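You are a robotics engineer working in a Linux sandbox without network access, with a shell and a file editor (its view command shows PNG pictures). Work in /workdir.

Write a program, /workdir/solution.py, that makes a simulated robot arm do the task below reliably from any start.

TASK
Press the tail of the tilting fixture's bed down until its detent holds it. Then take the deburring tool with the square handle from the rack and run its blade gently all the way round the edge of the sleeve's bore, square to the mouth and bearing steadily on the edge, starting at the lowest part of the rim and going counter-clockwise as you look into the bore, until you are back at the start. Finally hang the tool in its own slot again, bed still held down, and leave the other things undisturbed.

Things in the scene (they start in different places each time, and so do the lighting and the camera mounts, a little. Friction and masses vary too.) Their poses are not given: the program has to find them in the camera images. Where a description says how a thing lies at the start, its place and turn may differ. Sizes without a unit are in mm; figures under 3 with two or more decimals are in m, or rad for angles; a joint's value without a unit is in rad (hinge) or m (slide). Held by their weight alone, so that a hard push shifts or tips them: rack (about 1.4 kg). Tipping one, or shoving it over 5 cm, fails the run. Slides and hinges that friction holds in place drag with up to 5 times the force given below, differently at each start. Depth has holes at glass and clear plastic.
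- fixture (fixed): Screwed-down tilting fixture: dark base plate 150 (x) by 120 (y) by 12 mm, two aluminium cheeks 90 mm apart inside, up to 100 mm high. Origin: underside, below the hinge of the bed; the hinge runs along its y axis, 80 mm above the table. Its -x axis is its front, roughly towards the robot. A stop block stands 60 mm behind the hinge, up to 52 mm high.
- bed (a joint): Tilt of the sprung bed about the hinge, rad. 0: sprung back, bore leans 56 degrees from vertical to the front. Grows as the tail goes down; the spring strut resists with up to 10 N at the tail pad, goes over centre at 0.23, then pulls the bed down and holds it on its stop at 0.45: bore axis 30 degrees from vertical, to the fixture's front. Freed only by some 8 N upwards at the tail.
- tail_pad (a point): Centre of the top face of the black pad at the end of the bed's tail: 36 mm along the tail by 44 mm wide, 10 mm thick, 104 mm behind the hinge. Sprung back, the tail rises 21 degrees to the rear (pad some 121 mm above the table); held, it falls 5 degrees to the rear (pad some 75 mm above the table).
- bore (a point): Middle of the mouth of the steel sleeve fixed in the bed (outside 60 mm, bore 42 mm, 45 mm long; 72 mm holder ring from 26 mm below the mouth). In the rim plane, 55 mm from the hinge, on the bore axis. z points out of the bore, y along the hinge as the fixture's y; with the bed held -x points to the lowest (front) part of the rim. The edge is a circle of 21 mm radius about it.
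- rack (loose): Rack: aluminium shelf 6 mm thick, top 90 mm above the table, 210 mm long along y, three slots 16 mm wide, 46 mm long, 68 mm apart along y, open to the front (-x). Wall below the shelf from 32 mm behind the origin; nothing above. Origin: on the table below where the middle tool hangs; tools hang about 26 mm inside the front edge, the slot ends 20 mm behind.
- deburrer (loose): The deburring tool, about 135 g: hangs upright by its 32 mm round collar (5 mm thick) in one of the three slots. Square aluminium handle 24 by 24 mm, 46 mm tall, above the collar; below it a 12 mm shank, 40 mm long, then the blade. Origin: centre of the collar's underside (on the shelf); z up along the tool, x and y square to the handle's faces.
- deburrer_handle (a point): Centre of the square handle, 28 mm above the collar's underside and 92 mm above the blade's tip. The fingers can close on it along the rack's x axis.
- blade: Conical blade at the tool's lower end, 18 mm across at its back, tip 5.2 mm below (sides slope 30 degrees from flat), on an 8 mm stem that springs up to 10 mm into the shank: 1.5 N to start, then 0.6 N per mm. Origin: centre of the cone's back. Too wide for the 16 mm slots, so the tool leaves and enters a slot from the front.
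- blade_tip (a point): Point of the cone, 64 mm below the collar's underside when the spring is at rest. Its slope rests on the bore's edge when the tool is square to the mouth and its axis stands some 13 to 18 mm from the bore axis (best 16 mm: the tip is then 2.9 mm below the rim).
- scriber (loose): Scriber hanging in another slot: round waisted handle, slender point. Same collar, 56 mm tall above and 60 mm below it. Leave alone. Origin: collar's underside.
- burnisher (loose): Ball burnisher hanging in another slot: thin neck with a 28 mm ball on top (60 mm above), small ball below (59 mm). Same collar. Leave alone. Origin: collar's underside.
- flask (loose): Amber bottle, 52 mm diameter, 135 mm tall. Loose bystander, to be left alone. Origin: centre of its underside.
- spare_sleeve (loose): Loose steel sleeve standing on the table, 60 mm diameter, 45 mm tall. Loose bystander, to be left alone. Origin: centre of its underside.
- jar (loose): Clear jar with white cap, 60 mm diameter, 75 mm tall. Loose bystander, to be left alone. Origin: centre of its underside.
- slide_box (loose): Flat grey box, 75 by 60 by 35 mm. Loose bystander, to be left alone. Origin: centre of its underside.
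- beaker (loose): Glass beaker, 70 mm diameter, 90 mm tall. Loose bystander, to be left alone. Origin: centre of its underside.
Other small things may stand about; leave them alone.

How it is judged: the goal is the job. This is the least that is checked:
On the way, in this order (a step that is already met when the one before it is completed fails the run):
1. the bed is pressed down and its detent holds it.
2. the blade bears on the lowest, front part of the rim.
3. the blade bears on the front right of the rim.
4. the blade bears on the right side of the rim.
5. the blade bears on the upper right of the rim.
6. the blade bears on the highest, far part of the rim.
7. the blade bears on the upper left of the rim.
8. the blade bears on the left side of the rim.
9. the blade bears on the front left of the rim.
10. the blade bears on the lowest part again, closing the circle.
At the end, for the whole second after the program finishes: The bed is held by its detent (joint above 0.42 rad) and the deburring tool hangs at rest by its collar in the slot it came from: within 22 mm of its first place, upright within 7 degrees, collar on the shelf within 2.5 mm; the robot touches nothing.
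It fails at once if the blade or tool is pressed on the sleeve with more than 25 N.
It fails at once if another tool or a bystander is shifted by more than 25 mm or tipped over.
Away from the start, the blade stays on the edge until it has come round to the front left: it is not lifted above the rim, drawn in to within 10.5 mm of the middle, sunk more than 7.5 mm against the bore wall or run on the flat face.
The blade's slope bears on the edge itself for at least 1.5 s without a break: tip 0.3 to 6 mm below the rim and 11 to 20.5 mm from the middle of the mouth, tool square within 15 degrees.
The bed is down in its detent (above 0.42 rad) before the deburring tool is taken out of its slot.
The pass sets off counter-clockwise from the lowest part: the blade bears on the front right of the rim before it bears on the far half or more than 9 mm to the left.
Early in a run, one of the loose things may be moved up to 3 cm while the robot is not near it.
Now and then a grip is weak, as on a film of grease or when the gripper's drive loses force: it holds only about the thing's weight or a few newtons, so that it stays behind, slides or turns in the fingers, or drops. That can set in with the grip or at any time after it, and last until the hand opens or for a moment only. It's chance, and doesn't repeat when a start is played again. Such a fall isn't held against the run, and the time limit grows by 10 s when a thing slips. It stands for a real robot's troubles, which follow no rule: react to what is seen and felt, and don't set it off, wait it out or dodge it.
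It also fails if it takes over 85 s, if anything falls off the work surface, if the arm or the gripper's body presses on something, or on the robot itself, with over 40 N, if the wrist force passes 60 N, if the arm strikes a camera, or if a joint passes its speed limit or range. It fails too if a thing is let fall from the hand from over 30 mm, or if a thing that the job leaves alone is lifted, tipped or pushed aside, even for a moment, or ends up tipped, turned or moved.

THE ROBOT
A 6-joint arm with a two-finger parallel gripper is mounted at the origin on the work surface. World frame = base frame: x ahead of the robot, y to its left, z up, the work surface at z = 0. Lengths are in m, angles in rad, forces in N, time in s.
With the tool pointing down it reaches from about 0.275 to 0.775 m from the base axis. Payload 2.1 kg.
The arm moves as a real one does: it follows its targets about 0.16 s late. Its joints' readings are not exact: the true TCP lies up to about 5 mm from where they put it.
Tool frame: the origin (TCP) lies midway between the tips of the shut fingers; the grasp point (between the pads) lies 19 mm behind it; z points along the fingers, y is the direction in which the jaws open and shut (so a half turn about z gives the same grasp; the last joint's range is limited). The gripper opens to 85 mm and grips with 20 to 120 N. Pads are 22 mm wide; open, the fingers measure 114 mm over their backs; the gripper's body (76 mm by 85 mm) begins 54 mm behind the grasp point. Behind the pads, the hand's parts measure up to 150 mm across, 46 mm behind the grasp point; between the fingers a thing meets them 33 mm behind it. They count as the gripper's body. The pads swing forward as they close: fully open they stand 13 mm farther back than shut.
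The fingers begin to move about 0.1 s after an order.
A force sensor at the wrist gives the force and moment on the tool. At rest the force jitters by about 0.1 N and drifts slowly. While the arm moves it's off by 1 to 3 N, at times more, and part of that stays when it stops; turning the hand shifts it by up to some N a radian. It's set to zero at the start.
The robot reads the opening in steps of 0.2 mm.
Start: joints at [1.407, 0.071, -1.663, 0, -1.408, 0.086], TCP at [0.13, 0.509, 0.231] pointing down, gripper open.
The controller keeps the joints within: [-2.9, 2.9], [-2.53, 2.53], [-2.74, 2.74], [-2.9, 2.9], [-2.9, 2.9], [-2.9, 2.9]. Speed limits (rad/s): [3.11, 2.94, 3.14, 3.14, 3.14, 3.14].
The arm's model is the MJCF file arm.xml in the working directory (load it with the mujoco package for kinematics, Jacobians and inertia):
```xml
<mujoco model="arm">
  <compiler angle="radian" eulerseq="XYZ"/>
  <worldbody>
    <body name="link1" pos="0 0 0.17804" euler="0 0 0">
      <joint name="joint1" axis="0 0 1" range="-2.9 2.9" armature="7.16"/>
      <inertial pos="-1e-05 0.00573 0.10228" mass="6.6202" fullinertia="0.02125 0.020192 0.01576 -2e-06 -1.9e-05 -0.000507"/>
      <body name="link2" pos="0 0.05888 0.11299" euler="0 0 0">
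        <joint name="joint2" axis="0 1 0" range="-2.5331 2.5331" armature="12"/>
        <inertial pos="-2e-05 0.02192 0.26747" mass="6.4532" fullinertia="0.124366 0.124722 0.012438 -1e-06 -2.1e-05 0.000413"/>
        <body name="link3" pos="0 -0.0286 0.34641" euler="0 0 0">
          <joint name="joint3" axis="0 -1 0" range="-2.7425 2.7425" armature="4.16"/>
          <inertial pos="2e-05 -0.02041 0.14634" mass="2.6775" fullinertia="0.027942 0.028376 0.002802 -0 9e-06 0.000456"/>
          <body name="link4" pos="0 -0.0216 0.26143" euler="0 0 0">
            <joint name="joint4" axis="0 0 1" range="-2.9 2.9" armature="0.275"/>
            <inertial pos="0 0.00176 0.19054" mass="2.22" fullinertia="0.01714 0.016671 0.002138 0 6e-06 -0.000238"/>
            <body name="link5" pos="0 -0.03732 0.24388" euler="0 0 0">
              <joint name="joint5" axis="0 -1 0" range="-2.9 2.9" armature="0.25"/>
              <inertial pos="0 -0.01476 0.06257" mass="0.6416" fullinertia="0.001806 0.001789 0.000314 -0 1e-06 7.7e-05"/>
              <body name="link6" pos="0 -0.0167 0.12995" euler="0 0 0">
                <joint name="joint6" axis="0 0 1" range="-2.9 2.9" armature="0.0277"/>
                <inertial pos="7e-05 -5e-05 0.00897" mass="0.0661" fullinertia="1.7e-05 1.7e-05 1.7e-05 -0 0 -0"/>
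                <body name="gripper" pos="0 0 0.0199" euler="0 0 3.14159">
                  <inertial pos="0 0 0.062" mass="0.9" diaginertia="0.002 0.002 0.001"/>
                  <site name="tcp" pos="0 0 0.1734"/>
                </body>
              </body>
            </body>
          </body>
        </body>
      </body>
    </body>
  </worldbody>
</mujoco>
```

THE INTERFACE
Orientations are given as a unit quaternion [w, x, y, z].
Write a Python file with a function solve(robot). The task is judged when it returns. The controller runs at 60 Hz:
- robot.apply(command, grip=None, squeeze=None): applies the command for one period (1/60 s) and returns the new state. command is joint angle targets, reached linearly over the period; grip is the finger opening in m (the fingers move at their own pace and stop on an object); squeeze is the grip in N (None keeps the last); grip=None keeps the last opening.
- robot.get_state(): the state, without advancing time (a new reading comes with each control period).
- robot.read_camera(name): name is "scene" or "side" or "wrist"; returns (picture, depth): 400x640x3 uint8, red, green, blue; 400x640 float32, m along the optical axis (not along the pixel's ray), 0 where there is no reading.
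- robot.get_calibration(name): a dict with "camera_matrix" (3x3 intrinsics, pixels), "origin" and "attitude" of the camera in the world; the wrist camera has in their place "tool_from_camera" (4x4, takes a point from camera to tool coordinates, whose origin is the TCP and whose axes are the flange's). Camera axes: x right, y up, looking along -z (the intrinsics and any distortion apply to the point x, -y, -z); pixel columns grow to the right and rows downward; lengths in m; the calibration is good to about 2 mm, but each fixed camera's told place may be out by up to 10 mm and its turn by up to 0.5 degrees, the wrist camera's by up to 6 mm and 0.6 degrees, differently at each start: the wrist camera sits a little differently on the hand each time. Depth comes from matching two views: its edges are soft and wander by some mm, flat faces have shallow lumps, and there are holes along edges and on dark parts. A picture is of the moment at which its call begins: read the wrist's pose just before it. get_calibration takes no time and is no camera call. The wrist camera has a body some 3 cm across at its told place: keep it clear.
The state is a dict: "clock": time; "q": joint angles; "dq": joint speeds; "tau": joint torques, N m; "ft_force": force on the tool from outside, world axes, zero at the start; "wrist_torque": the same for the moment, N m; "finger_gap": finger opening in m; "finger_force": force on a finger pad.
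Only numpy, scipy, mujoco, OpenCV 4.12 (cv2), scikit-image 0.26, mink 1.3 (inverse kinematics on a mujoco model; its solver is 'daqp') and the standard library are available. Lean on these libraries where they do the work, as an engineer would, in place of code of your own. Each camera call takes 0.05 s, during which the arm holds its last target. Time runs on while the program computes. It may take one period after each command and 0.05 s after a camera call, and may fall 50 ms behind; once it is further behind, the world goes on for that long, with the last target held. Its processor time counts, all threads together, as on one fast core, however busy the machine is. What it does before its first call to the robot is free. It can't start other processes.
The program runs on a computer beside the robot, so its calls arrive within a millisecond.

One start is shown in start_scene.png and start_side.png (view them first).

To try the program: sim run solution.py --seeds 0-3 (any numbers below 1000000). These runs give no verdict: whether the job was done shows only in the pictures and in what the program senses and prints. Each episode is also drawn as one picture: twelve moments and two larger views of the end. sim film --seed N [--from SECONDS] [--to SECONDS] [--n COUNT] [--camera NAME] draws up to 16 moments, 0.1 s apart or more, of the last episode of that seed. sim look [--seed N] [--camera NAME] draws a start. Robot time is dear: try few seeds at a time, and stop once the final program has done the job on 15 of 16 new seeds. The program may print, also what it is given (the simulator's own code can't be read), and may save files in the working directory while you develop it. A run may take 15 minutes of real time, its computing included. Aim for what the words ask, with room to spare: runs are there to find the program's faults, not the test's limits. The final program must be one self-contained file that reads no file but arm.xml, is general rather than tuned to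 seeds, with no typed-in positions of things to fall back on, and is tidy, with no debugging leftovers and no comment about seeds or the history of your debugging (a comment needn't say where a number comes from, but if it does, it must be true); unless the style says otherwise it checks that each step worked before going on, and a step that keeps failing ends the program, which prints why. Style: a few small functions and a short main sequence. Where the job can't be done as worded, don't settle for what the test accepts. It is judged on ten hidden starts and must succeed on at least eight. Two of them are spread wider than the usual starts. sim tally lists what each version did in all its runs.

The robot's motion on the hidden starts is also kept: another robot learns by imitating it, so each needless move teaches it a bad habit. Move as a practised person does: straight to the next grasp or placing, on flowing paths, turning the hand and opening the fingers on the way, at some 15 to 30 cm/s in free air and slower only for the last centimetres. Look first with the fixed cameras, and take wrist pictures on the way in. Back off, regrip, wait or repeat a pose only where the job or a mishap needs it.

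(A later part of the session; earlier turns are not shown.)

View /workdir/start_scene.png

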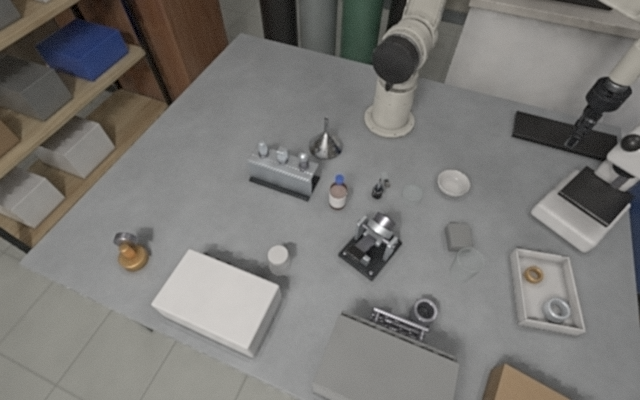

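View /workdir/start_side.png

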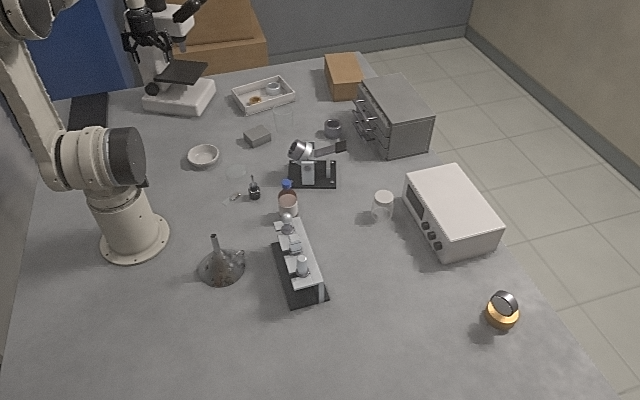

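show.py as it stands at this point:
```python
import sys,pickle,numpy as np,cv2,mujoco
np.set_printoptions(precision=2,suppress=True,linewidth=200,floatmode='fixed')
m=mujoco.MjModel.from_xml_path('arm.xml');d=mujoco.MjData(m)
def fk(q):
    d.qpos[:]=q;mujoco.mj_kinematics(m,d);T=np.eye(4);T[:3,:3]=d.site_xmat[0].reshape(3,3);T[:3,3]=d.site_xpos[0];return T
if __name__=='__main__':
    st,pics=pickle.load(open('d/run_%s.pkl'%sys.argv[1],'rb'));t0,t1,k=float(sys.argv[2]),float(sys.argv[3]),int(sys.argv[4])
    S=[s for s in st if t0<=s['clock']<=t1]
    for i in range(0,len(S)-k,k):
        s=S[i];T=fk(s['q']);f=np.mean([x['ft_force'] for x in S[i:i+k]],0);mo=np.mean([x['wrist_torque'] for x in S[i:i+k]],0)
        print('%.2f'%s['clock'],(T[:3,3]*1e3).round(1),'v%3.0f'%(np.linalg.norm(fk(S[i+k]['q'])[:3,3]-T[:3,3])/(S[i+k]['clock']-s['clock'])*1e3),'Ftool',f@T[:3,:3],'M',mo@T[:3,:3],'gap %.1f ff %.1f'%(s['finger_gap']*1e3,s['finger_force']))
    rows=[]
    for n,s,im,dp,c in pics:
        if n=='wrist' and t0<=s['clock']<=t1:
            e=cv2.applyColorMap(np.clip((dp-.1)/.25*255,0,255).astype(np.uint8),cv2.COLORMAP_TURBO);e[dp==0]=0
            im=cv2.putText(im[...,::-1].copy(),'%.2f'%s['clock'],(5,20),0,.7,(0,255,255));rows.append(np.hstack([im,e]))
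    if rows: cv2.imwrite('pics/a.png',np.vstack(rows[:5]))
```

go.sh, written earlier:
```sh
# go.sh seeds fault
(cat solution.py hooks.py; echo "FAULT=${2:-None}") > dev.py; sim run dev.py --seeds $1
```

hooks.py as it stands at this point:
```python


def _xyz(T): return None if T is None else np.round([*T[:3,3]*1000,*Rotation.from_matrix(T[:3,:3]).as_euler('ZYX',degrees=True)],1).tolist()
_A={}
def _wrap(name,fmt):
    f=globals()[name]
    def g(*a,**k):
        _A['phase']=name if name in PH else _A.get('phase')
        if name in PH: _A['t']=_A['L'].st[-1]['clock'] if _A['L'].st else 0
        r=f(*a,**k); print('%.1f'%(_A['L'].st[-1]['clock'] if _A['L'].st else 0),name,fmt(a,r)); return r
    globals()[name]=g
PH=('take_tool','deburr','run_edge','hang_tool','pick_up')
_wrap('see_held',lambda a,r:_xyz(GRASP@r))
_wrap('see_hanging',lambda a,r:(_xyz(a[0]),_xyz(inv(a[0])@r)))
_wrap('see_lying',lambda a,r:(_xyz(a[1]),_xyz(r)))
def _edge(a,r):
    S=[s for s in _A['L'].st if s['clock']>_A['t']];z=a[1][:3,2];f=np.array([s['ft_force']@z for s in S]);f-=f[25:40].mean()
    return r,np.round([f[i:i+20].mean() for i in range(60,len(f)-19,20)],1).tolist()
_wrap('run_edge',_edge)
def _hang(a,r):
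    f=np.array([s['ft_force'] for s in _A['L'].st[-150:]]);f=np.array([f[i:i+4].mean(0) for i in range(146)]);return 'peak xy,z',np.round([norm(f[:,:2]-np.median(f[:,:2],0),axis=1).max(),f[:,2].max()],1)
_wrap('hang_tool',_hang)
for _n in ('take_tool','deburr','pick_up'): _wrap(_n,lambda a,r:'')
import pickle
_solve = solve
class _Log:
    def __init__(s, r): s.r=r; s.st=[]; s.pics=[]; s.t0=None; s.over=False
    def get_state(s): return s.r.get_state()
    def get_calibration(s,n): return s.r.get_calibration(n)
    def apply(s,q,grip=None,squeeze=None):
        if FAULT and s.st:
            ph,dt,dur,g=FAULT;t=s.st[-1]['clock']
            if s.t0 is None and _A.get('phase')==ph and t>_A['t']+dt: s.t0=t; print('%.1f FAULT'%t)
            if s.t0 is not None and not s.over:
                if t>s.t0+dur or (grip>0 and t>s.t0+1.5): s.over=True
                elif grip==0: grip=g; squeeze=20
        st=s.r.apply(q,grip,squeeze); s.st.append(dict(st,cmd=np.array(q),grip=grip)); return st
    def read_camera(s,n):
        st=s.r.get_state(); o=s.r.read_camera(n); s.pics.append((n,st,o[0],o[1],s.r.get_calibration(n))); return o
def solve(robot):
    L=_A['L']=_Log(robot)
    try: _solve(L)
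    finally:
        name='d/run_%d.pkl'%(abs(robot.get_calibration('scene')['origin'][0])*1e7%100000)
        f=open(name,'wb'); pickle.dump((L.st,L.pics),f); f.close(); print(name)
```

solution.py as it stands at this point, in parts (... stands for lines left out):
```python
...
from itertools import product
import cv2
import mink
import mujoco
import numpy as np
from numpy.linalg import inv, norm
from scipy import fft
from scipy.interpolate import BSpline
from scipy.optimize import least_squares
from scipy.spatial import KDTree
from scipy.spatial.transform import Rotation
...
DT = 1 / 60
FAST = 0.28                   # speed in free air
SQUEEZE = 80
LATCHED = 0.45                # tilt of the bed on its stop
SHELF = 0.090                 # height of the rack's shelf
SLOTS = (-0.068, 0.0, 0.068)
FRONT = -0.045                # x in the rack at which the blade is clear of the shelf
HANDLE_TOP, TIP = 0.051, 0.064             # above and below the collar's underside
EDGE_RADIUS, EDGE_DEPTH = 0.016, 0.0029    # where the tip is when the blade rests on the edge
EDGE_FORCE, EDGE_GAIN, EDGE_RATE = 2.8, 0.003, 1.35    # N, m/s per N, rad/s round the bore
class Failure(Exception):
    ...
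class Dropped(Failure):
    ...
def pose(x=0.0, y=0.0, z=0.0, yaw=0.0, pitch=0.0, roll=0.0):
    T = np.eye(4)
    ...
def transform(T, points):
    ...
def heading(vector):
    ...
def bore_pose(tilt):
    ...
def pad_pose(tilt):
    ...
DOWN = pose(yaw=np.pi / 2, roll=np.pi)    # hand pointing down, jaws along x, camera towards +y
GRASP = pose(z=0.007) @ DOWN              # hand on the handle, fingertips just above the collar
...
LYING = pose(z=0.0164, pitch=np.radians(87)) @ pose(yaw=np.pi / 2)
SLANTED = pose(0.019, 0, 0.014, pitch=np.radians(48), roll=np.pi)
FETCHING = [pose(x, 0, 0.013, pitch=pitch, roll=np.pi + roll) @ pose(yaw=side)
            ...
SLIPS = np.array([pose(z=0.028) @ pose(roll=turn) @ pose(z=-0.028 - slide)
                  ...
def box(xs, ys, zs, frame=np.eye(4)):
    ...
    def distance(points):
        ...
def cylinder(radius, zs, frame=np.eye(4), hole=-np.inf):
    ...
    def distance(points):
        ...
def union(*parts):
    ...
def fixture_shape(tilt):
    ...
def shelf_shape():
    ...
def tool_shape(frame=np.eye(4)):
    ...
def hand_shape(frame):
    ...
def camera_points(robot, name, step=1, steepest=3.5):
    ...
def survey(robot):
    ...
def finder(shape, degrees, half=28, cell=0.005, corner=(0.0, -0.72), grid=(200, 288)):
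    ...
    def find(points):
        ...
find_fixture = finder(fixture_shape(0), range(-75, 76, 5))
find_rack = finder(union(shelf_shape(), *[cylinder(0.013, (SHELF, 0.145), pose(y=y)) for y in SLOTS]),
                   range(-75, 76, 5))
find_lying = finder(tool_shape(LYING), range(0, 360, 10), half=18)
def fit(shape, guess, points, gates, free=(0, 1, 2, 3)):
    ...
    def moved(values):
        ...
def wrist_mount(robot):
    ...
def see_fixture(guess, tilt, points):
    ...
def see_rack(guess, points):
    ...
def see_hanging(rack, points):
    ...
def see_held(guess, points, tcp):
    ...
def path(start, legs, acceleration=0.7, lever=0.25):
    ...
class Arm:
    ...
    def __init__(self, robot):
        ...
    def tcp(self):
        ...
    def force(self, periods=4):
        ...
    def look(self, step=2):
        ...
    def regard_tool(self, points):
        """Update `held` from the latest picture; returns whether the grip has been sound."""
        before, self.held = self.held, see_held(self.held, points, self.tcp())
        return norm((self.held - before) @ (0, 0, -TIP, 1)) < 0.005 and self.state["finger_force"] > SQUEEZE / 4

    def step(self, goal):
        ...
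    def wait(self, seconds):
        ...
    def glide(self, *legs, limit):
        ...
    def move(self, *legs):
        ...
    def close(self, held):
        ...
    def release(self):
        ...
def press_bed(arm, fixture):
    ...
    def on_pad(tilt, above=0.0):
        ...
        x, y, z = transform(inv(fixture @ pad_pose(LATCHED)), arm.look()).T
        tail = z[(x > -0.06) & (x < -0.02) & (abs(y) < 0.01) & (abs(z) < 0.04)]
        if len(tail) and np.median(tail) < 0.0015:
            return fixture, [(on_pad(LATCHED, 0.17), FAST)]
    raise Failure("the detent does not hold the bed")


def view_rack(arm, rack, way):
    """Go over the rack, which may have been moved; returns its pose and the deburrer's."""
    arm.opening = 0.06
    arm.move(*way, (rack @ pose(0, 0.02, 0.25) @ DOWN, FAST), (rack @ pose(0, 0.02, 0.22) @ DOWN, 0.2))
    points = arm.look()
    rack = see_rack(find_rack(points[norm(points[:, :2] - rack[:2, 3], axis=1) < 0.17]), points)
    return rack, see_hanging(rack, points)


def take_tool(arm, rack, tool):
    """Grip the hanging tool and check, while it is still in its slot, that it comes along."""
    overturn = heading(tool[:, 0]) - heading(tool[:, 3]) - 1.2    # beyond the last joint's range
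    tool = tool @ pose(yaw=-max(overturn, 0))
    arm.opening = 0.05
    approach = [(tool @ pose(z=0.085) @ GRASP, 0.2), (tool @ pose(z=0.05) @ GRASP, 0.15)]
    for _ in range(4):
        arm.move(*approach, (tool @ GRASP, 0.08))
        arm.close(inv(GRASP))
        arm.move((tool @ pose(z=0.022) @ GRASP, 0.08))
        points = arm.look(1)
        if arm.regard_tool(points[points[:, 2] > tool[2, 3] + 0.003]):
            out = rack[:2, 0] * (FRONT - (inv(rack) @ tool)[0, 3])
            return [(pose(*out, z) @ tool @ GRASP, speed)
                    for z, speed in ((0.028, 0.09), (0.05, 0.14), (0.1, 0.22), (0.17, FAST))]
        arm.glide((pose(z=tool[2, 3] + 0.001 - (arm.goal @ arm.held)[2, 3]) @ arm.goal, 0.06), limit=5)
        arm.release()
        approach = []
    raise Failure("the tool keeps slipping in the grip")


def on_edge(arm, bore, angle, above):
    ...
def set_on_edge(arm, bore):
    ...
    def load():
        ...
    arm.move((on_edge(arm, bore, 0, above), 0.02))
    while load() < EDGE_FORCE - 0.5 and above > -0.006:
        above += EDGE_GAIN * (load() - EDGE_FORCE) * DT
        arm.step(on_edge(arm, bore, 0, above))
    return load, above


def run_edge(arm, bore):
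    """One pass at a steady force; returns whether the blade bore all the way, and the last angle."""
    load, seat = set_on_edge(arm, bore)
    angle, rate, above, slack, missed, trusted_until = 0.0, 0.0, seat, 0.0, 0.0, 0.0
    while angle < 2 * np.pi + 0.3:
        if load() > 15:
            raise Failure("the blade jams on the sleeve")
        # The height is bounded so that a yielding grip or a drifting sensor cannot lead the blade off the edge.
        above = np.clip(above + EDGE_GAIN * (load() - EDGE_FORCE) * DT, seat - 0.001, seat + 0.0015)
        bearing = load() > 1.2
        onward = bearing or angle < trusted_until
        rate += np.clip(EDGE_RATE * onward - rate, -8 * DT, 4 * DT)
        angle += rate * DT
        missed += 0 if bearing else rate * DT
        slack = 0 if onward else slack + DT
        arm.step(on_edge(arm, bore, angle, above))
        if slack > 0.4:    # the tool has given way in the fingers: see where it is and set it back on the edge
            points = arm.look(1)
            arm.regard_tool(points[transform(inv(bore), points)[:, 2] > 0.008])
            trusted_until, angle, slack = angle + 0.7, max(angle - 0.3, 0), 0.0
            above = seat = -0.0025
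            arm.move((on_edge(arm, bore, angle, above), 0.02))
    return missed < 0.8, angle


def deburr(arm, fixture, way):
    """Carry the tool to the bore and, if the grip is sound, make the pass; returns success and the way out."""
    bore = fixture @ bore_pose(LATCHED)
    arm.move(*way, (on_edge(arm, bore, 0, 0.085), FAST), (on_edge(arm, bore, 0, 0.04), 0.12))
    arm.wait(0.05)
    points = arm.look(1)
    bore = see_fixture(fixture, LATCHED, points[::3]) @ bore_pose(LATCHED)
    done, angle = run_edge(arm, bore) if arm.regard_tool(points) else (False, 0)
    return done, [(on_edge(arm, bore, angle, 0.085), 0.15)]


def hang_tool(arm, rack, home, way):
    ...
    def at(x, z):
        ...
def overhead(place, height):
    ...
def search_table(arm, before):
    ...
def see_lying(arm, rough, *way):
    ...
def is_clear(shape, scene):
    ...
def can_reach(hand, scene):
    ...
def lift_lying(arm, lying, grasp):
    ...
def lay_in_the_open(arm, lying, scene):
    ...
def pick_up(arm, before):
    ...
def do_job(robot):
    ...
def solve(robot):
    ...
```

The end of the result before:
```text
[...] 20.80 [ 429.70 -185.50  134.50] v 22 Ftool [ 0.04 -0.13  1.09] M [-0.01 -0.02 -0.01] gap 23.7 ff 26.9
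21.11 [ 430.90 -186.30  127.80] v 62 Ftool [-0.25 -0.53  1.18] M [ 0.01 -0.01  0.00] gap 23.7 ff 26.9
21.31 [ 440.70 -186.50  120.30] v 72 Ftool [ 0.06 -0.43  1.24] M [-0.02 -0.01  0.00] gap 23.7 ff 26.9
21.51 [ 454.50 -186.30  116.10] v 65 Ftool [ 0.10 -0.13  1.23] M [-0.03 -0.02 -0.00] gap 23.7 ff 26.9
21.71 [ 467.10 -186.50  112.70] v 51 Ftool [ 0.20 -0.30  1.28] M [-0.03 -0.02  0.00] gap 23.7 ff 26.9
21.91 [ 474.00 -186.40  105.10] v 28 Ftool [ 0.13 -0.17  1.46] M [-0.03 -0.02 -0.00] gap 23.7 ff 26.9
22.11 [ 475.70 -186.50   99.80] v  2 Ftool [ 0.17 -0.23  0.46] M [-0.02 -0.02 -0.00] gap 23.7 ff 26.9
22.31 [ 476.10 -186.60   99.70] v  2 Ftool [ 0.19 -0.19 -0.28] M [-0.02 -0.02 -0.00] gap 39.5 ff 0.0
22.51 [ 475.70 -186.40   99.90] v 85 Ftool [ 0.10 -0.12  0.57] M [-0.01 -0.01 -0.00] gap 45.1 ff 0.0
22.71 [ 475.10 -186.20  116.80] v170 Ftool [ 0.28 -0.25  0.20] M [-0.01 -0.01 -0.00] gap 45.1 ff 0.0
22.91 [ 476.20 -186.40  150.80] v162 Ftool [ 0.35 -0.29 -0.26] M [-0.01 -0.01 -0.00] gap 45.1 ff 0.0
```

```bash
cd /workdir; python - <<'E'
s=open('hooks.py').read()
s=s.replace("and t>_A['t']+dt: s.t0=t","and t>_A['t']+dt and grip==0: s.t0=t").replace("(grip>0 and t>s.t0+1.5)","grip>0")
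open('hooks.py','w').write(s)
E
bash go.sh 16-16 "('take_tool',0,99,0.0250)"; bash go.sh 17-17 "('run_edge',2.3,0.15,0.0243)"; python show.py 96472 14 20 8;  bash go.sh 18-18 "('deburr',2.0,0.07,0.0243)"
```

```text
seed 16: ran (29.52 s, 0.63 s of it while the program computed)
  peaks (forces smoothed over 0.04 s; joint_speed as a share of its limit): {'wrist_N': 9.52, 'joint_speed': 0.39}
  printed:
    7.5 see_hanging ([511.7, -264.3, 0.2, 6.7, 0.0, 0.0], [-3.9, -67.6, 90.0, 0.2, 0.0, 0.0])
    9.1 FAULT
    9.9 see_held [0.0, 1.0, -14.8, 0.0, 0.0, -0.4]
    11.7 see_held [-0.0, 1.1, 0.2, 0.0, 0.0, -0.5]
    11.7 take_tool 
    15.7 see_held [0.0, 1.0, 0.2, 0.0, 0.0, -0.5]
    22.2 run_edge ((True, np.float64(6.600833333333324)), [1.9, 3.1, 2.7, 3.1, 2.9, 2.8, 2.7, 2.8, 2.8, 2.7, 2.9, 2.8, 2.7, 2.6, 2.7])
    22.2 deburr 
    25.8 see_held [0.0, 1.1, 0.2, 0.0, 0.0, -0.5]
    28.1 see_hanging ([509.7, -263.5, 0.5, 7.0, 0.0, 0.0], [-4.3, -68.7, 90.0, 0.5, 0.0, 0.0])
    28.1 hang_tool ('peak xy,z', array([0.7, 0.6]))
    Done: bed latched, edge deburred, tool back in its slot.
    d/run_1938.pkl
seed 16 drawn, picture: /workdir/pics/film_33_16.png
1 run
seed 17: ran (26.12 s, 0.3 s of it while the program computed)
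  peaks (forces smoothed over 0.04 s; joint_speed as a share of its limit): {'wrist_N': 9.51, 'joint_speed': 0.36}
  printed:
    7.0 see_hanging ([477.4, -253.3, 0.6, -1.7, 0.0, 0.0], [1.0, 67.2, 90.0, 3.6, 0.0, 0.0])
    9.3 see_held [0.0, 1.1, -0.8, 0.0, 0.0, -0.1]
    9.3 take_tool 
    11.9 see_held [-0.0, 1.1, -0.7, 0.0, 0.0, -0.1]
    14.2 FAULT
    14.8 see_held [0.0, 3.3, -3.5, 0.0, 0.0, 3.3]
    20.1 run_edge ((np.True_, np.float64(6.591944444444436)), [1.3, 2.6, 3.0, 2.8, -0.1, -0.3, -0.3, -1.0, 1.9, 2.9, 2.9, 2.9, 2.8, 3.1, 2.9, 2.8, 2.9, 2.5, 2.6, 2.5, 2.5])
    20.1 deburr 
    22.5 see_held [0.0, 3.4, -3.4, 0.0, 0.0, 3.4]
    24.8 see_hanging ([476.8, -252.8, 1.1, -0.2, 0.0, 0.0], [2.9, 67.6, 90.0, 3.6, 0.0, 0.0])
    24.8 hang_tool ('peak xy,z', array([0.7, 0.8]))
    Done: bed latched, edge deburred, tool back in its slot.
    d/run_96472.pkl
seed 17 drawn, picture: /workdir/pics/film_34_17.png
1 run
14.01 [408.20   4.90 177.70] v 24 Ftool [ 1.40  0.27 -1.93] M [ 0.20  0.32 -0.00] gap 23.2 ff 78.9
14.14 [409.20   2.30 179.30] v 21 Ftool [ 1.65  0.08 -1.66] M [0.25 0.37 0.00] gap 23.2 ff 78.9
14.28 [410.50  -0.00 180.20] v 21 Ftool [ 1.38 -0.28 -1.27] M [ 0.33  0.27 -0.00] gap 23.2 ff 78.9
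14.41 [411.90  -2.30 181.00] v 21 Ftool [ 0.12 -1.04  1.21] M [ 0.48 -0.02 -0.01] gap 24.3 ff 0.4
14.54 [413.80  -4.00 181.80] v 15 Ftool [-0.05 -0.69  1.31] M [ 0.46 -0.01 -0.00] gap 23.2 ff 80.0
14.68 [415.60  -5.00 182.10] v  3 Ftool [ 0.17 -0.80  1.30] M [ 0.47 -0.02 -0.01] gap 23.2 ff 80.0
14.81 [416.00  -5.00 182.20] v  1 Ftool [ 0.22 -0.84  1.26] M [ 0.47 -0.02 -0.01] gap 23.2 ff 80.0
15.05 [416.20  -4.90 182.40] v  6 Ftool [ 0.16 -0.69  1.32] M [ 0.47 -0.02 -0.01] gap 23.2 ff 80.0
15.18 [416.10  -5.20 183.30] v  9 Ftool [ 0.14 -0.76  1.22] M [ 0.47 -0.01 -0.01] gap 23.2 ff 80.0
15.32 [415.00  -4.60 183.50] v  9 Ftool [ 0.00 -0.71  1.35] M [ 0.48  0.01 -0.00] gap 23.2 ff 80.0
15.45 [413.80  -4.30 183.70] v  8 Ftool [ 0.84 -0.17  1.50] M [0.32 0.22 0.00] gap 23.2 ff 80.1
15.58 [413.10  -3.90 184.20] v  8 Ftool [2.97 1.48 1.95] M [-0.09  0.79  0.01] gap 23.2 ff 80.2
15.72 [412.30  -3.40 184.80] v  8 Ftool [4.93 2.98 2.22] M [-0.46  1.30  0.02] gap 23.2 ff 80.1
15.85 [411.50  -3.00 185.30] v  8 Ftool [ 1.63  0.16 -0.94] M [0.26 0.37 0.00] gap 23.2 ff 80.4
15.98 [410.70  -3.50 184.90] v  9 Ftool [ 1.94  0.38 -1.51] M [0.19 0.53 0.01] gap 23.2 ff 80.5
16.12 [411.00  -4.40 184.10] v 18 Ftool [ 1.97 -0.51 -2.01] M [0.40 0.51 0.00] gap 23.2 ff 80.5
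16.25 [412.70  -5.80 185.10] v 21 Ftool [ 1.97 -0.97 -1.91] M [ 0.51  0.50 -0.00] gap 23.2 ff 80.6
16.38 [414.90  -7.00 186.50] v 21 Ftool [ 1.87 -1.10 -2.01] M [0.59 0.48 0.00] gap 23.2 ff 80.6
16.52 [417.20  -7.70 187.90] v 22 Ftool [ 1.74 -1.67 -1.96] M [ 0.67  0.45 -0.00] gap 23.2 ff 80.6
16.65 [419.70  -7.80 189.40] v 21 Ftool [ 1.55 -1.86 -2.08] M [ 0.76  0.41 -0.00] gap 23.2 ff 80.6
16.78 [422.20  -7.50 190.80] v 21 Ftool [ 1.37 -2.09 -1.94] M [ 0.81  0.36 -0.00] gap 23.2 ff 80.6
16.92 [424.50  -6.70 192.10] v 21 Ftool [ 1.15 -2.36 -2.04] M [ 0.88  0.30 -0.01] gap 23.2 ff 80.6
17.05 [426.70  -5.60 193.40] v 22 Ftool [ 0.84 -2.71 -1.99] M [ 0.91  0.22 -0.01] gap 23.2 ff 80.6
17.18 [428.80  -3.80 194.60] v 22 Ftool [ 0.45 -2.73 -1.84] M [ 0.95  0.14 -0.01] gap 23.2 ff 80.5
17.32 [430.50  -1.60 195.60] v 22 Ftool [ 0.03 -2.75 -1.74] M [ 0.96  0.05 -0.01] gap 23.2 ff 80.5
17.45 [431.90   0.80 196.30] v 22 Ftool [-0.19 -2.73 -1.89] M [ 0.97 -0.04 -0.01] gap 23.2 ff 80.6
17.58 [433.00   3.50 196.80] v 23 Ftool [-0.69 -2.95 -2.10] M [ 0.97 -0.16 -0.01] gap 23.2 ff 80.6
17.72 [433.80   6.40 197.10] v 21 Ftool [-0.82 -2.33 -1.98] M [ 0.92 -0.20 -0.01] gap 23.2 ff 80.6
17.85 [433.90   9.30 197.20] v 21 Ftool [-1.22 -2.48 -1.89] M [ 0.89 -0.28 -0.01] gap 23.2 ff 80.6
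17.98 [433.60  12.10 197.30] v 22 Ftool [-1.36 -1.89 -1.67] M [ 0.84 -0.31 -0.01] gap 23.2 ff 80.6
18.12 [433.10  14.90 196.90] v 23 Ftool [-1.64 -1.44 -1.66] M [ 0.72 -0.34 -0.01] gap 23.2 ff 80.5
18.25 [431.60  17.30 195.50] v 21 Ftool [-1.73 -1.34 -1.65] M [ 0.68 -0.39 -0.01] gap 23.2 ff 80.5
18.38 [430.00  19.40 194.50] v 21 Ftool [-1.92 -1.05 -1.79] M [ 0.60 -0.43  0.00] gap 23.2 ff 80.5
18.52 [428.20  21.30 193.50] v 22 Ftool [-1.76 -0.73 -1.72] M [ 0.52 -0.42 -0.01] gap 23.2 ff 80.6
18.65 [426.00  22.70 192.20] v 21 Ftool [-1.75 -0.46 -1.89] M [ 0.44 -0.41 -0.01] gap 23.2 ff 80.6
18.78 [423.70  23.70 190.80] v 21 Ftool [-1.60 -0.25 -1.52] M [ 0.37 -0.38  0.00] gap 23.2 ff 80.6
18.92 [421.30  24.20 189.50] v 22 Ftool [-1.40  0.03 -1.44] M [ 0.32 -0.35 -0.01] gap 23.2 ff 80.6
19.05 [418.80  24.10 188.00] v 21 Ftool [-1.31  0.33 -1.29] M [ 0.24 -0.30  0.00] gap 23.2 ff 80.6
19.18 [416.40  23.50 186.60] v 21 Ftool [-1.09  0.48 -1.52] M [ 0.21 -0.27 -0.00] gap 23.2 ff 80.6
19.32 [414.20  22.50 185.30] v 21 Ftool [-0.85  0.70 -1.55] M [ 0.14 -0.22  0.00] gap 23.2 ff 80.6
19.45 [412.10  21.20 184.10] v 22 Ftool [-0.68  0.77 -1.39] M [ 0.12 -0.16  0.00] gap 23.2 ff 80.6
19.58 [410.20  19.20 183.00] v 22 Ftool [-0.34  1.07 -1.48] M [ 0.08 -0.08  0.00] gap 23.2 ff 80.6
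19.72 [408.70  16.80 182.10] v 22 Ftool [ 0.10  0.90 -1.44] M [ 0.06 -0.01  0.00] gap 23.2 ff 80.6
19.85 [407.50  14.20 181.40] v 22 Ftool [ 0.24  0.80 -1.35] M [0.05 0.07 0.01] gap 23.2 ff 80.6
seed 18: ran (39.04 s, 0.41 s of it while the program computed)
  peaks (forces smoothed over 0.04 s; joint_speed as a share of its limit): {'wrist_N': 10.83, 'joint_speed': 0.38}
  printed:
    6.8 see_hanging ([587.2, -245.5, 1.0, -1.6, 0.0, 0.0], [2.1, -69.6, 90.0, 2.9, 0.0, 0.0])
    9.3 see_held [0.0, 0.4, -0.5, 0.0, 0.0, -0.5]
    9.3 take_tool 
    11.3 FAULT
    13.2 see_held [-0.0, 0.6, -13.3, 0.0, 0.0, -0.3]
    13.2 deburr 
    16.9 see_held [-0.0, 0.6, -13.6, 0.0, 0.0, -0.2]
    19.3 see_hanging ([587.7, -245.5, 1.1, -1.6, 0.0, 0.0], [2.8, -68.3, 90.0, 0.6, 0.0, 0.0])
    19.3 hang_tool ('peak xy,z', array([0.8, 0.3]))
    21.3 see_held [0.0, -0.2, -0.7, 0.0, 0.0, -0.6]
    21.3 take_tool 
    25.3 see_held [0.0, 0.0, -0.4, 0.0, 0.0, 0.1]
    31.7 run_edge ((True, np.float64(6.600833333333324)), [2.1, 3.3, 2.9, 3.0, 3.4, 2.9, 2.9, 2.9, 3.1, 2.9, 3.0, 3.1, 3.2, 3.2, 3.1])
    31.7 deburr 
    35.2 see_held [0.0, -0.1, -0.6, 0.0, 0.0, -0.2]
    37.6 see_hanging ([587.9, -245.6, 1.1, -1.5, 0.0, 0.0], [1.2, -68.0, 90.0, 3.9, 0.0, 0.0])
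    37.6 hang_tool ('peak xy,z', array([0.8, 0.6]))
    Done: bed latched, edge deburred, tool back in its slot.
    d/run_74597.pkl
seed 18 drawn, picture: /workdir/pics/film_35_18.png
1 run
```

```bash
cd /workdir; python - <<'E'
s=open('solution.py').read()
old=s[s.index("def run_edge"):s.index("def deburr")]
s=s.replace(old,'''def reseat(arm, bore, angle, above):
    """See where the tool has got to in the fingers, ease it up off the bore's wall and back on to the edge."""
    points = arm.look(1)
    arm.regard_tool(points[transform(inv(bore), points)[:, 2] > 0.008])
    depth = TIP - (inv(bore) @ arm.goal @ arm.held)[2, 3]
    eased = pose(*bore[:3, 2] * np.clip(depth - 0.002, 0, 0.03)) @ arm.goal
    arm.move((eased, 0.05), (on_edge(arm, bore, angle, 0), 0.05), (on_edge(arm, bore, angle, above), 0.03))


def run_edge(arm, bore):
    """One pass at a steady force; returns whether the blade bore all the way, and the last angle."""
    gauge, seat = set_on_edge(arm, bore)
    angle, rate, above, slack, missed, trusted_until, loads = 0.0, 0.0, seat, 0.0, 0.0, 0.0, []
    while angle < 2 * np.pi + 0.3:
        loads.append(load := gauge())
        if load > 15:
            raise Failure("the blade jams on the sleeve")
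        # The height is bounded so that a yielding grip or a drifting sensor cannot lead the blade off the edge.
        above = np.clip(above + EDGE_GAIN * (load - EDGE_FORCE) * DT, seat - 0.001, seat + 0.0015)
        bearing = load > 1.2
        onward = bearing or angle < trusted_until
        rate += np.clip(EDGE_RATE * onward - rate, -8 * DT, 4 * DT)
        angle += rate * DT
        missed += 0 if bearing else rate * DT
        slack = 0 if onward else slack + DT
        arm.step(on_edge(arm, bore, angle, above))
        if slack > 0.3:
            trusted_until, angle, slack = angle + 0.7, max(angle - 0.3, 0), 0.0
            above = seat = -0.0025
            reseat(arm, bore, angle, above)
    print(f"Pass made with {min(loads):.1f} to {max(loads):.1f} N on the edge.")
    return missed < 0.8, angle


''')
old=s[s.index("def view_rack"):s.index("def take_tool")]
s=s.replace(old,'''def view_rack(arm, rack, way, second_look=True):
    """Go over the rack, which may have been moved; returns its pose and the deburrer's."""
    arm.opening, view = 0.06, rack @ pose(-0.012, 0.015, 0.235) @ DOWN
    arm.move(*way, (pose(z=0.02) @ view, FAST), (view, 0.2))
    points = arm.look()
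    rack = see_rack(find_rack(points[norm(points[:, :2] - rack[:2, 3], axis=1) < 0.17]), points)
    try:
        return rack, see_hanging(rack, points)
    except Dropped:
        if second_look:
            return view_rack(arm, rack, [], second_look=False)
        raise Failure("the deburring tool is not seen in the rack or on the table")


''')
s=s.replace('''        return norm((self.held - before) @ (0, 0, -TIP, 1)) < 0.005 and self.state["finger_force"] > SQUEEZE / 4
''','''        shift, squeeze = norm((self.held - before) @ (0, 0, -TIP, 1)), self.state["finger_force"]
        sound = shift < 0.005 and squeeze > SQUEEZE / 4
        if not sound:
            print(f"The blade has shifted {shift * 1000:.0f} mm in the hand, gripped with {squeeze:.0f} N.")
        return sound
''')
open('solution.py','w').write(s)
E
bash go.sh 17-17 "('run_edge',2.3,0.15,0.0243)"; python show.py 96472 14 16.6 8; bash go.sh 19-19 "('hang_tool',1.6,0.35,0.03)"; sed -i 's/^FAULT.*//' dev.py; python show.py 96472 0 12.2 10 | cut -c1-70
```

```text
seed 17: ran (25.56 s, 0.23 s of it while the program computed)
  peaks (forces smoothed over 0.04 s; joint_speed as a share of its limit): {'wrist_N': 9.54, 'joint_speed': 0.36}
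  printed:
    6.9 see_hanging ([477.6, -254.2, 0.8, -1.7, 0.0, 0.0], [1.4, 67.9, 90.0, 2.9, 0.0, 0.0])
    9.3 see_held [-0.0, 1.3, -1.0, 0.0, 0.0, 0.2]
    9.3 take_tool 
    11.9 see_held [-0.0, 1.2, -0.9, 0.0, 0.0, -0.1]
    14.2 FAULT
    14.7 see_held [0.0, 2.9, -3.8, 0.0, 0.0, 2.7]
    The blade has shifted 6 mm in the hand, gripped with 80 N.
    Pass made with -0.4 to 3.2 N on the edge.
    19.5 run_edge ((np.True_, np.float64(6.591944444444436)), [1.5, 2.8, 3.1, 2.8, 0.5, -0.3, 0.0, 2.0, 3.0, 3.0, 3.0, 3.1, 3.0, 3.0, 2.9, 2.7, 2.9, 2.8, 2.7])
    19.5 deburr 
    21.8 see_held [0.0, 2.9, -3.8, 0.0, 0.0, 2.8]
    24.1 see_hanging ([476.4, -252.6, 1.1, -0.5, 0.0, 0.0], [3.6, 67.8, 90.0, -0.6, 0.0, 0.0])
    24.1 hang_tool ('peak xy,z', array([0.5, 0.4]))
    Done: bed latched, edge deburred, tool back in its slot.
    d/run_96472.pkl
seed 17 drawn, picture: /workdir/pics/film_36_17.png
1 run
14.01 [408.80   2.20 179.40] v 21 Ftool [ 1.60  0.02 -1.53] M [0.26 0.37 0.00] gap 23.2 ff 78.8
14.14 [410.10  -0.10 180.40] v 21 Ftool [ 1.85 -0.22 -1.66] M [0.32 0.42 0.00] gap 23.2 ff 78.8
14.28 [411.70  -2.20 181.30] v 21 Ftool [ 1.32 -0.39 -1.09] M [ 0.37  0.27 -0.00] gap 23.2 ff 78.8
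14.41 [413.50  -4.20 182.20] v 21 Ftool [ 0.11 -1.13  1.24] M [ 0.48 -0.02 -0.01] gap 24.3 ff 0.6
14.54 [415.70  -5.50 183.20] v 13 Ftool [-0.06 -0.69  1.31] M [ 0.46 -0.01 -0.00] gap 23.2 ff 80.0
14.68 [417.20  -6.00 183.50] v  3 Ftool [ 0.15 -0.82  1.25] M [ 0.47 -0.01 -0.01] gap 23.2 ff 80.0
14.86 [417.70  -6.00 183.80] v 16 Ftool [ 0.16 -0.90  1.57] M [ 0.47 -0.01 -0.01] gap 23.2 ff 80.0
14.99 [416.10  -6.10 185.20] v 41 Ftool [-0.35 -0.53  1.30] M [ 0.48 -0.02 -0.00] gap 23.2 ff 80.0
15.12 [414.20  -5.80 190.30] v 18 Ftool [ 0.06 -0.57  1.01] M [ 0.48  0.01 -0.00] gap 23.2 ff 80.0
15.26 [412.30  -4.50 189.80] v 20 Ftool [ 0.18 -0.74  1.18] M [0.48 0.04 0.00] gap 23.2 ff 80.1
15.39 [411.90  -4.10 187.20] v 14 Ftool [ 1.44 -0.05 -0.63] M [0.33 0.38 0.01] gap 23.2 ff 80.1
15.53 [412.40  -4.80 185.60] v 14 Ftool [ 2.21 -0.58 -1.70] M [0.41 0.56 0.00] gap 23.2 ff 80.5
15.66 [413.70  -6.20 186.10] v 21 Ftool [ 1.88 -0.97 -1.97] M [0.54 0.49 0.00] gap 23.2 ff 80.6
15.79 [415.90  -7.20 187.50] v 20 Ftool [ 1.95 -1.33 -1.95] M [ 0.63  0.47 -0.00] gap 23.2 ff 80.6
15.93 [418.20  -7.70 188.70] v 21 Ftool [ 1.62 -1.71 -1.94] M [0.69 0.43 0.00] gap 23.2 ff 80.6
16.06 [420.70  -7.60 190.20] v 21 Ftool [ 1.39 -2.07 -1.94] M [ 0.77  0.37 -0.00] gap 23.2 ff 80.5
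16.19 [423.10  -6.90 191.60] v 20 Ftool [ 1.17 -2.35 -1.83] M [ 0.84  0.33 -0.01] gap 23.2 ff 80.5
16.32 [425.30  -6.00 192.70] v 22 Ftool [ 0.99 -2.43 -2.02] M [ 0.91  0.27 -0.01] gap 23.2 ff 80.5
16.46 [427.50  -4.50 194.00] v 22 Ftool [ 0.61 -2.64 -1.83] M [ 0.94  0.17 -0.00] gap 23.2 ff 80.5
seed 19: ran (55.5 s, 0.7 s of it while the program computed)
  peaks (forces smoothed over 0.04 s; joint_speed as a share of its limit): {'wrist_N': 12.46, 'joint_speed': 0.39}
  printed:
    7.0 see_hanging ([527.8, -299.4, 0.9, -4.1, 0.0, 0.0], [-2.4, 67.4, 90.0, -0.2, 0.0, 0.0])
    9.4 see_held [0.0, 0.8, -1.2, 0.0, 0.0, -0.1]
    9.4 take_tool 
    13.1 see_held [-0.0, 0.8, -1.0, 0.0, 0.0, 0.0]
    Pass made with 2.3 to 3.3 N on the edge.
    19.6 run_edge ((True, np.float64(6.600833333333324)), [1.7, 3.0, 2.6, 2.5, 3.0, 2.6, 2.8, 2.8, 2.9, 2.8, 2.8, 2.9, 3.0, 2.8, 2.4])
    19.6 deburr 
    21.2 FAULT
    Looking for the tool: the tool fell from the hand
    26.5 see_lying ([430.0, -25.0, 0.0, -90.0, 0.0, 0.0], [442.5, -28.6, 0.0, -90.9, 0.0, 0.0])
    41.3 see_lying ([443.3, 21.4, 0.0, -62.3, 0.0, 0.0], [443.8, 21.3, 0.0, -59.6, 0.0, 0.0])
    49.3 see_held [-0.0, -14.3, -6.6, 180.0, 0.0, 46.7]
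    The blade has shifted 8 mm in the hand, gripped with 80 N.
    49.3 pick_up 
    51.8 see_held [-0.0, -14.5, -6.6, 180.0, 0.0, 46.7]
    54.0 see_hanging ([527.2, -299.3, 1.9, -3.0, 0.0, 0.0], [-2.3, 66.7, 90.0, -2.3, 0.0, 0.0])
    54.0 hang_tool ('peak xy,z', array([0.8, 0.7]))
    Done: bed latched, edge deburred, tool back in its slot.
    d/run_26259.pkl
seed 19 drawn, picture: /workdir/pics/film_37_19.png
1 run
0.23 [130.20 508.40 230.90] v 13 Ftool [0.19 0.06 0.04] M [0.01 0.01 0
0.39 [130.50 506.30 230.30] v 89 Ftool [ 0.54  0.04 -0.00] M [ 0.02  0
0.56 [134.10 492.00 229.80] v197 Ftool [ 0.72  0.02 -0.13] M [ 0.02  0
0.72 [143.20 460.40 230.30] v269 Ftool [0.26 0.65 0.14] M [ 0.01  0.01
0.89 [156.70 417.70 231.40] v279 Ftool [ 0.10  0.32 -0.06] M [ 0.00 -0
1.06 [172.40 374.00 231.90] v279 Ftool [ 0.33 -0.35 -0.25] M [ 0.00 -0
1.23 [190.00 330.90 232.10] v279 Ftool [-0.62 -0.25 -0.14] M [ 0.00 -0
1.39 [209.90 288.90 232.30] v279 Ftool [-0.12 -0.73  0.07] M [ 0.00 -0
1.56 [232.50 248.20 232.70] v279 Ftool [0.00 0.11 0.10] M [ 0.00 -0.02
1.73 [258.00 209.40 233.30] v279 Ftool [0.23 0.22 0.28] M [ 0.00 -0.02
1.89 [286.00 172.30 233.50] v278 Ftool [-0.63  0.04 -0.14] M [ 0.00 -0
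2.06 [318.30 139.10 234.50] v277 Ftool [-0.03 -0.20 -0.30] M [ 0.00 -0
2.23 [354.10 109.90 235.60] v277 Ftool [0.25 0.28 0.31] M [-0.00 -0.02
2.39 [393.30  85.50 236.60] v270 Ftool [ 0.18  0.19 -0.45] M [-0.01 -0
2.56 [433.00  64.50 236.20] v255 Ftool [-0.15 -0.39 -0.67] M [-0.02 -0
2.73 [470.60  45.00 233.20] v238 Ftool [-0.23  0.01 -0.56] M [-0.02 -0
2.89 [505.40  27.10 226.60] v218 Ftool [-0.04  0.40 -0.35] M [-0.02 -0
3.06 [536.00  11.30 214.80] v196 Ftool [ 0.74  0.13 -0.25] M [-0.03 -0
3.23 [559.50  -0.90 195.80] v165 Ftool [-0.24  0.27  0.32] M [-0.04 -0
3.39 [571.50  -7.30 171.90] v 67 Ftool [0.01 0.18 0.41] M [-0.02 -0.01
3.61 [574.80  -8.10 157.90] v 35 Ftool [ 0.35  0.09 -0.43] M [-0.01 -0
3.77 [575.80  -8.00 152.10] v 71 Ftool [ 0.06  0.16 -0.20] M [-0.01 -0
3.94 [575.40  -7.20 140.40] v 63 Ftool [-0.05  0.11  0.31] M [-0.00 -0
4.11 [575.90  -6.40 129.90] v 51 Ftool [-0.43  0.22 -4.80] M [-0.10 -0
4.28 [577.80  -6.20 121.70] v 51 Ftool [-2.55  3.00 -8.64] M [-0.63 -0
4.44 [580.20  -6.30 113.60] v 54 Ftool [-1.17  3.35 -5.27] M [-0.69 -0
4.61 [581.20  -6.20 104.70] v 57 Ftool [-0.02  1.02 -1.25] M [-0.19 -0
4.78 [581.20  -5.90  95.20] v 49 Ftool [ 0.15  0.13 -0.11] M [-0.01 -0
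4.94 [582.50  -6.20  87.10] v 16 Ftool [0.20 0.02 0.08] M [-0.01 -0.01
5.16 [583.00  -6.40  83.70] v 12 Ftool [ 0.17 -0.11  0.09] M [-0.02 -0
5.33 [582.10  -6.50  85.50] v114 Ftool [ 0.37 -0.10  0.41] M [ 0.00 -0
5.49 [582.20  -7.10 104.50] v224 Ftool [0.44 0.19 0.29] M [-0.01  0.01
5.66 [580.60 -11.30 141.60] v274 Ftool [ 0.66 -0.32  0.45] M [-0.01  0
5.83 [574.60 -24.30 184.90] v272 Ftool [ 0.60  0.25 -0.51] M [-0.01  0
5.99 [562.20 -48.90 220.90] v274 Ftool [ 0.72  0.29 -0.93] M [-0.01  0
6.16 [544.90 -84.40 243.80] v278 Ftool [ 0.05  0.40 -0.32] M [-0.00 -0
6.33 [ 524.00 -125.10  251.70] v272 Ftool [-0.11  0.36 -0.17] M [ 0.00
6.49 [ 503.30 -165.30  252.90] v253 Ftool [ 0.09  0.03 -0.15] M [ 0.00
6.66 [ 483.80 -202.70  251.30] v187 Ftool [-0.81 -0.51 -0.19] M [ 0.01
6.83 [ 469.80 -229.90  245.40] v 51 Ftool [-0.26 -0.30  0.13] M [ 0.01
7.09 [ 464.90 -238.10  235.80] v 45 Ftool [-0.36 -0.32 -0.49] M [-0.00
7.26 [ 466.50 -233.60  230.00] v142 Ftool [-0.03 -0.11 -0.52] M [-0.00
7.42 [ 471.30 -217.80  213.10] v171 Ftool [0.56 0.07 0.16] M [-0.01  0
7.59 [ 476.90 -199.70  191.80] v146 Ftool [ 0.35 -0.10  0.14] M [-0.02
7.76 [ 480.40 -188.10  170.80] v117 Ftool [0.28 0.27 0.33] M [-0.02  0
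7.92 [ 481.10 -186.70  151.40] v117 Ftool [ 0.09 -0.07  0.01] M [-0.01
8.09 [ 480.90 -186.60  131.90] v 99 Ftool [-0.12  0.10 -0.01] M [-0.01
8.26 [ 481.00 -186.70  115.40] v 82 Ftool [-0.05 -0.12  0.22] M [-0.01
8.43 [ 480.70 -186.50  101.80] v 22 Ftool [ 0.03 -0.33  0.38] M [-0.01
8.59 [ 481.00 -186.40   98.10] v  2 Ftool [-0.02 -0.43 -0.17] M [ 0.01
8.76 [ 481.30 -186.50   98.20] v  0 Ftool [-0.14 -0.41 -9.51] M [ 0.06
8.93 [ 481.30 -186.50   98.20] v 15 Ftool [-0.30 -0.08 -2.44] M [ 0.00
9.09 [ 479.90 -186.10  100.30] v 78 Ftool [-0.00 -0.11  1.89] M [ 0.00
9.26 [ 481.00 -186.40  113.10] v 32 Ftool [-0.06  0.09  1.24] M [-0.01
9.47 [ 480.60 -186.30  120.00] v 70 Ftool [-0.22  0.32  1.46] M [-0.04
9.64 [ 469.00 -185.50  120.90] v101 Ftool [-0.10 -0.12  1.54] M [-0.00
9.81 [ 452.80 -185.40  125.60] v101 Ftool [-0.22 -0.19  1.51] M [ 0.03
9.97 [ 438.20 -185.10  133.80] v 85 Ftool [ 0.16 -0.59  1.80] M [ 0.03
10.14 [ 434.30 -184.80  147.30] v178 Ftool [ 0.12 -0.28  2.18] M [ 0.0
10.31 [ 434.30 -184.80  177.00] v222 Ftool [-0.32 -0.64  1.30] M [-0.0
10.47 [ 435.10 -185.00  214.00] v141 Ftool [-0.21  0.16  0.89] M [-0.0
10.64 [ 434.20 -183.80  237.50] v128 Ftool [-0.76  0.32  1.28] M [-0.0
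10.81 [ 428.60 -168.90  251.70] v205 Ftool [-0.39  0.04  0.89] M [ 0.0
10.97 [ 417.00 -137.80  260.00] v237 Ftool [0.34 0.28 1.06] M [0.15 0.
11.14 [ 403.50 -100.70  262.00] v229 Ftool [-0.06 -0.43  1.41] M [0.25
11.31 [390.60 -64.90 259.40] v206 Ftool [-0.48 -0.56  1.29] M [0.34 0.
11.47 [380.80 -32.50 253.50] v177 Ftool [-0.15 -1.12  0.42] M [0.42 0.
11.64 [376.20  -5.40 242.80] v136 Ftool [ 0.03 -1.24  0.82] M [0.48 0.
11.81 [379.00  10.70 227.20] v 60 Ftool [ 0.25 -0.64  1.50] M [0.49 0.
12.03 [383.50  12.10 215.10] v 27 Ftool [-0.21 -0.55  0.85] M [ 0.47 -
```

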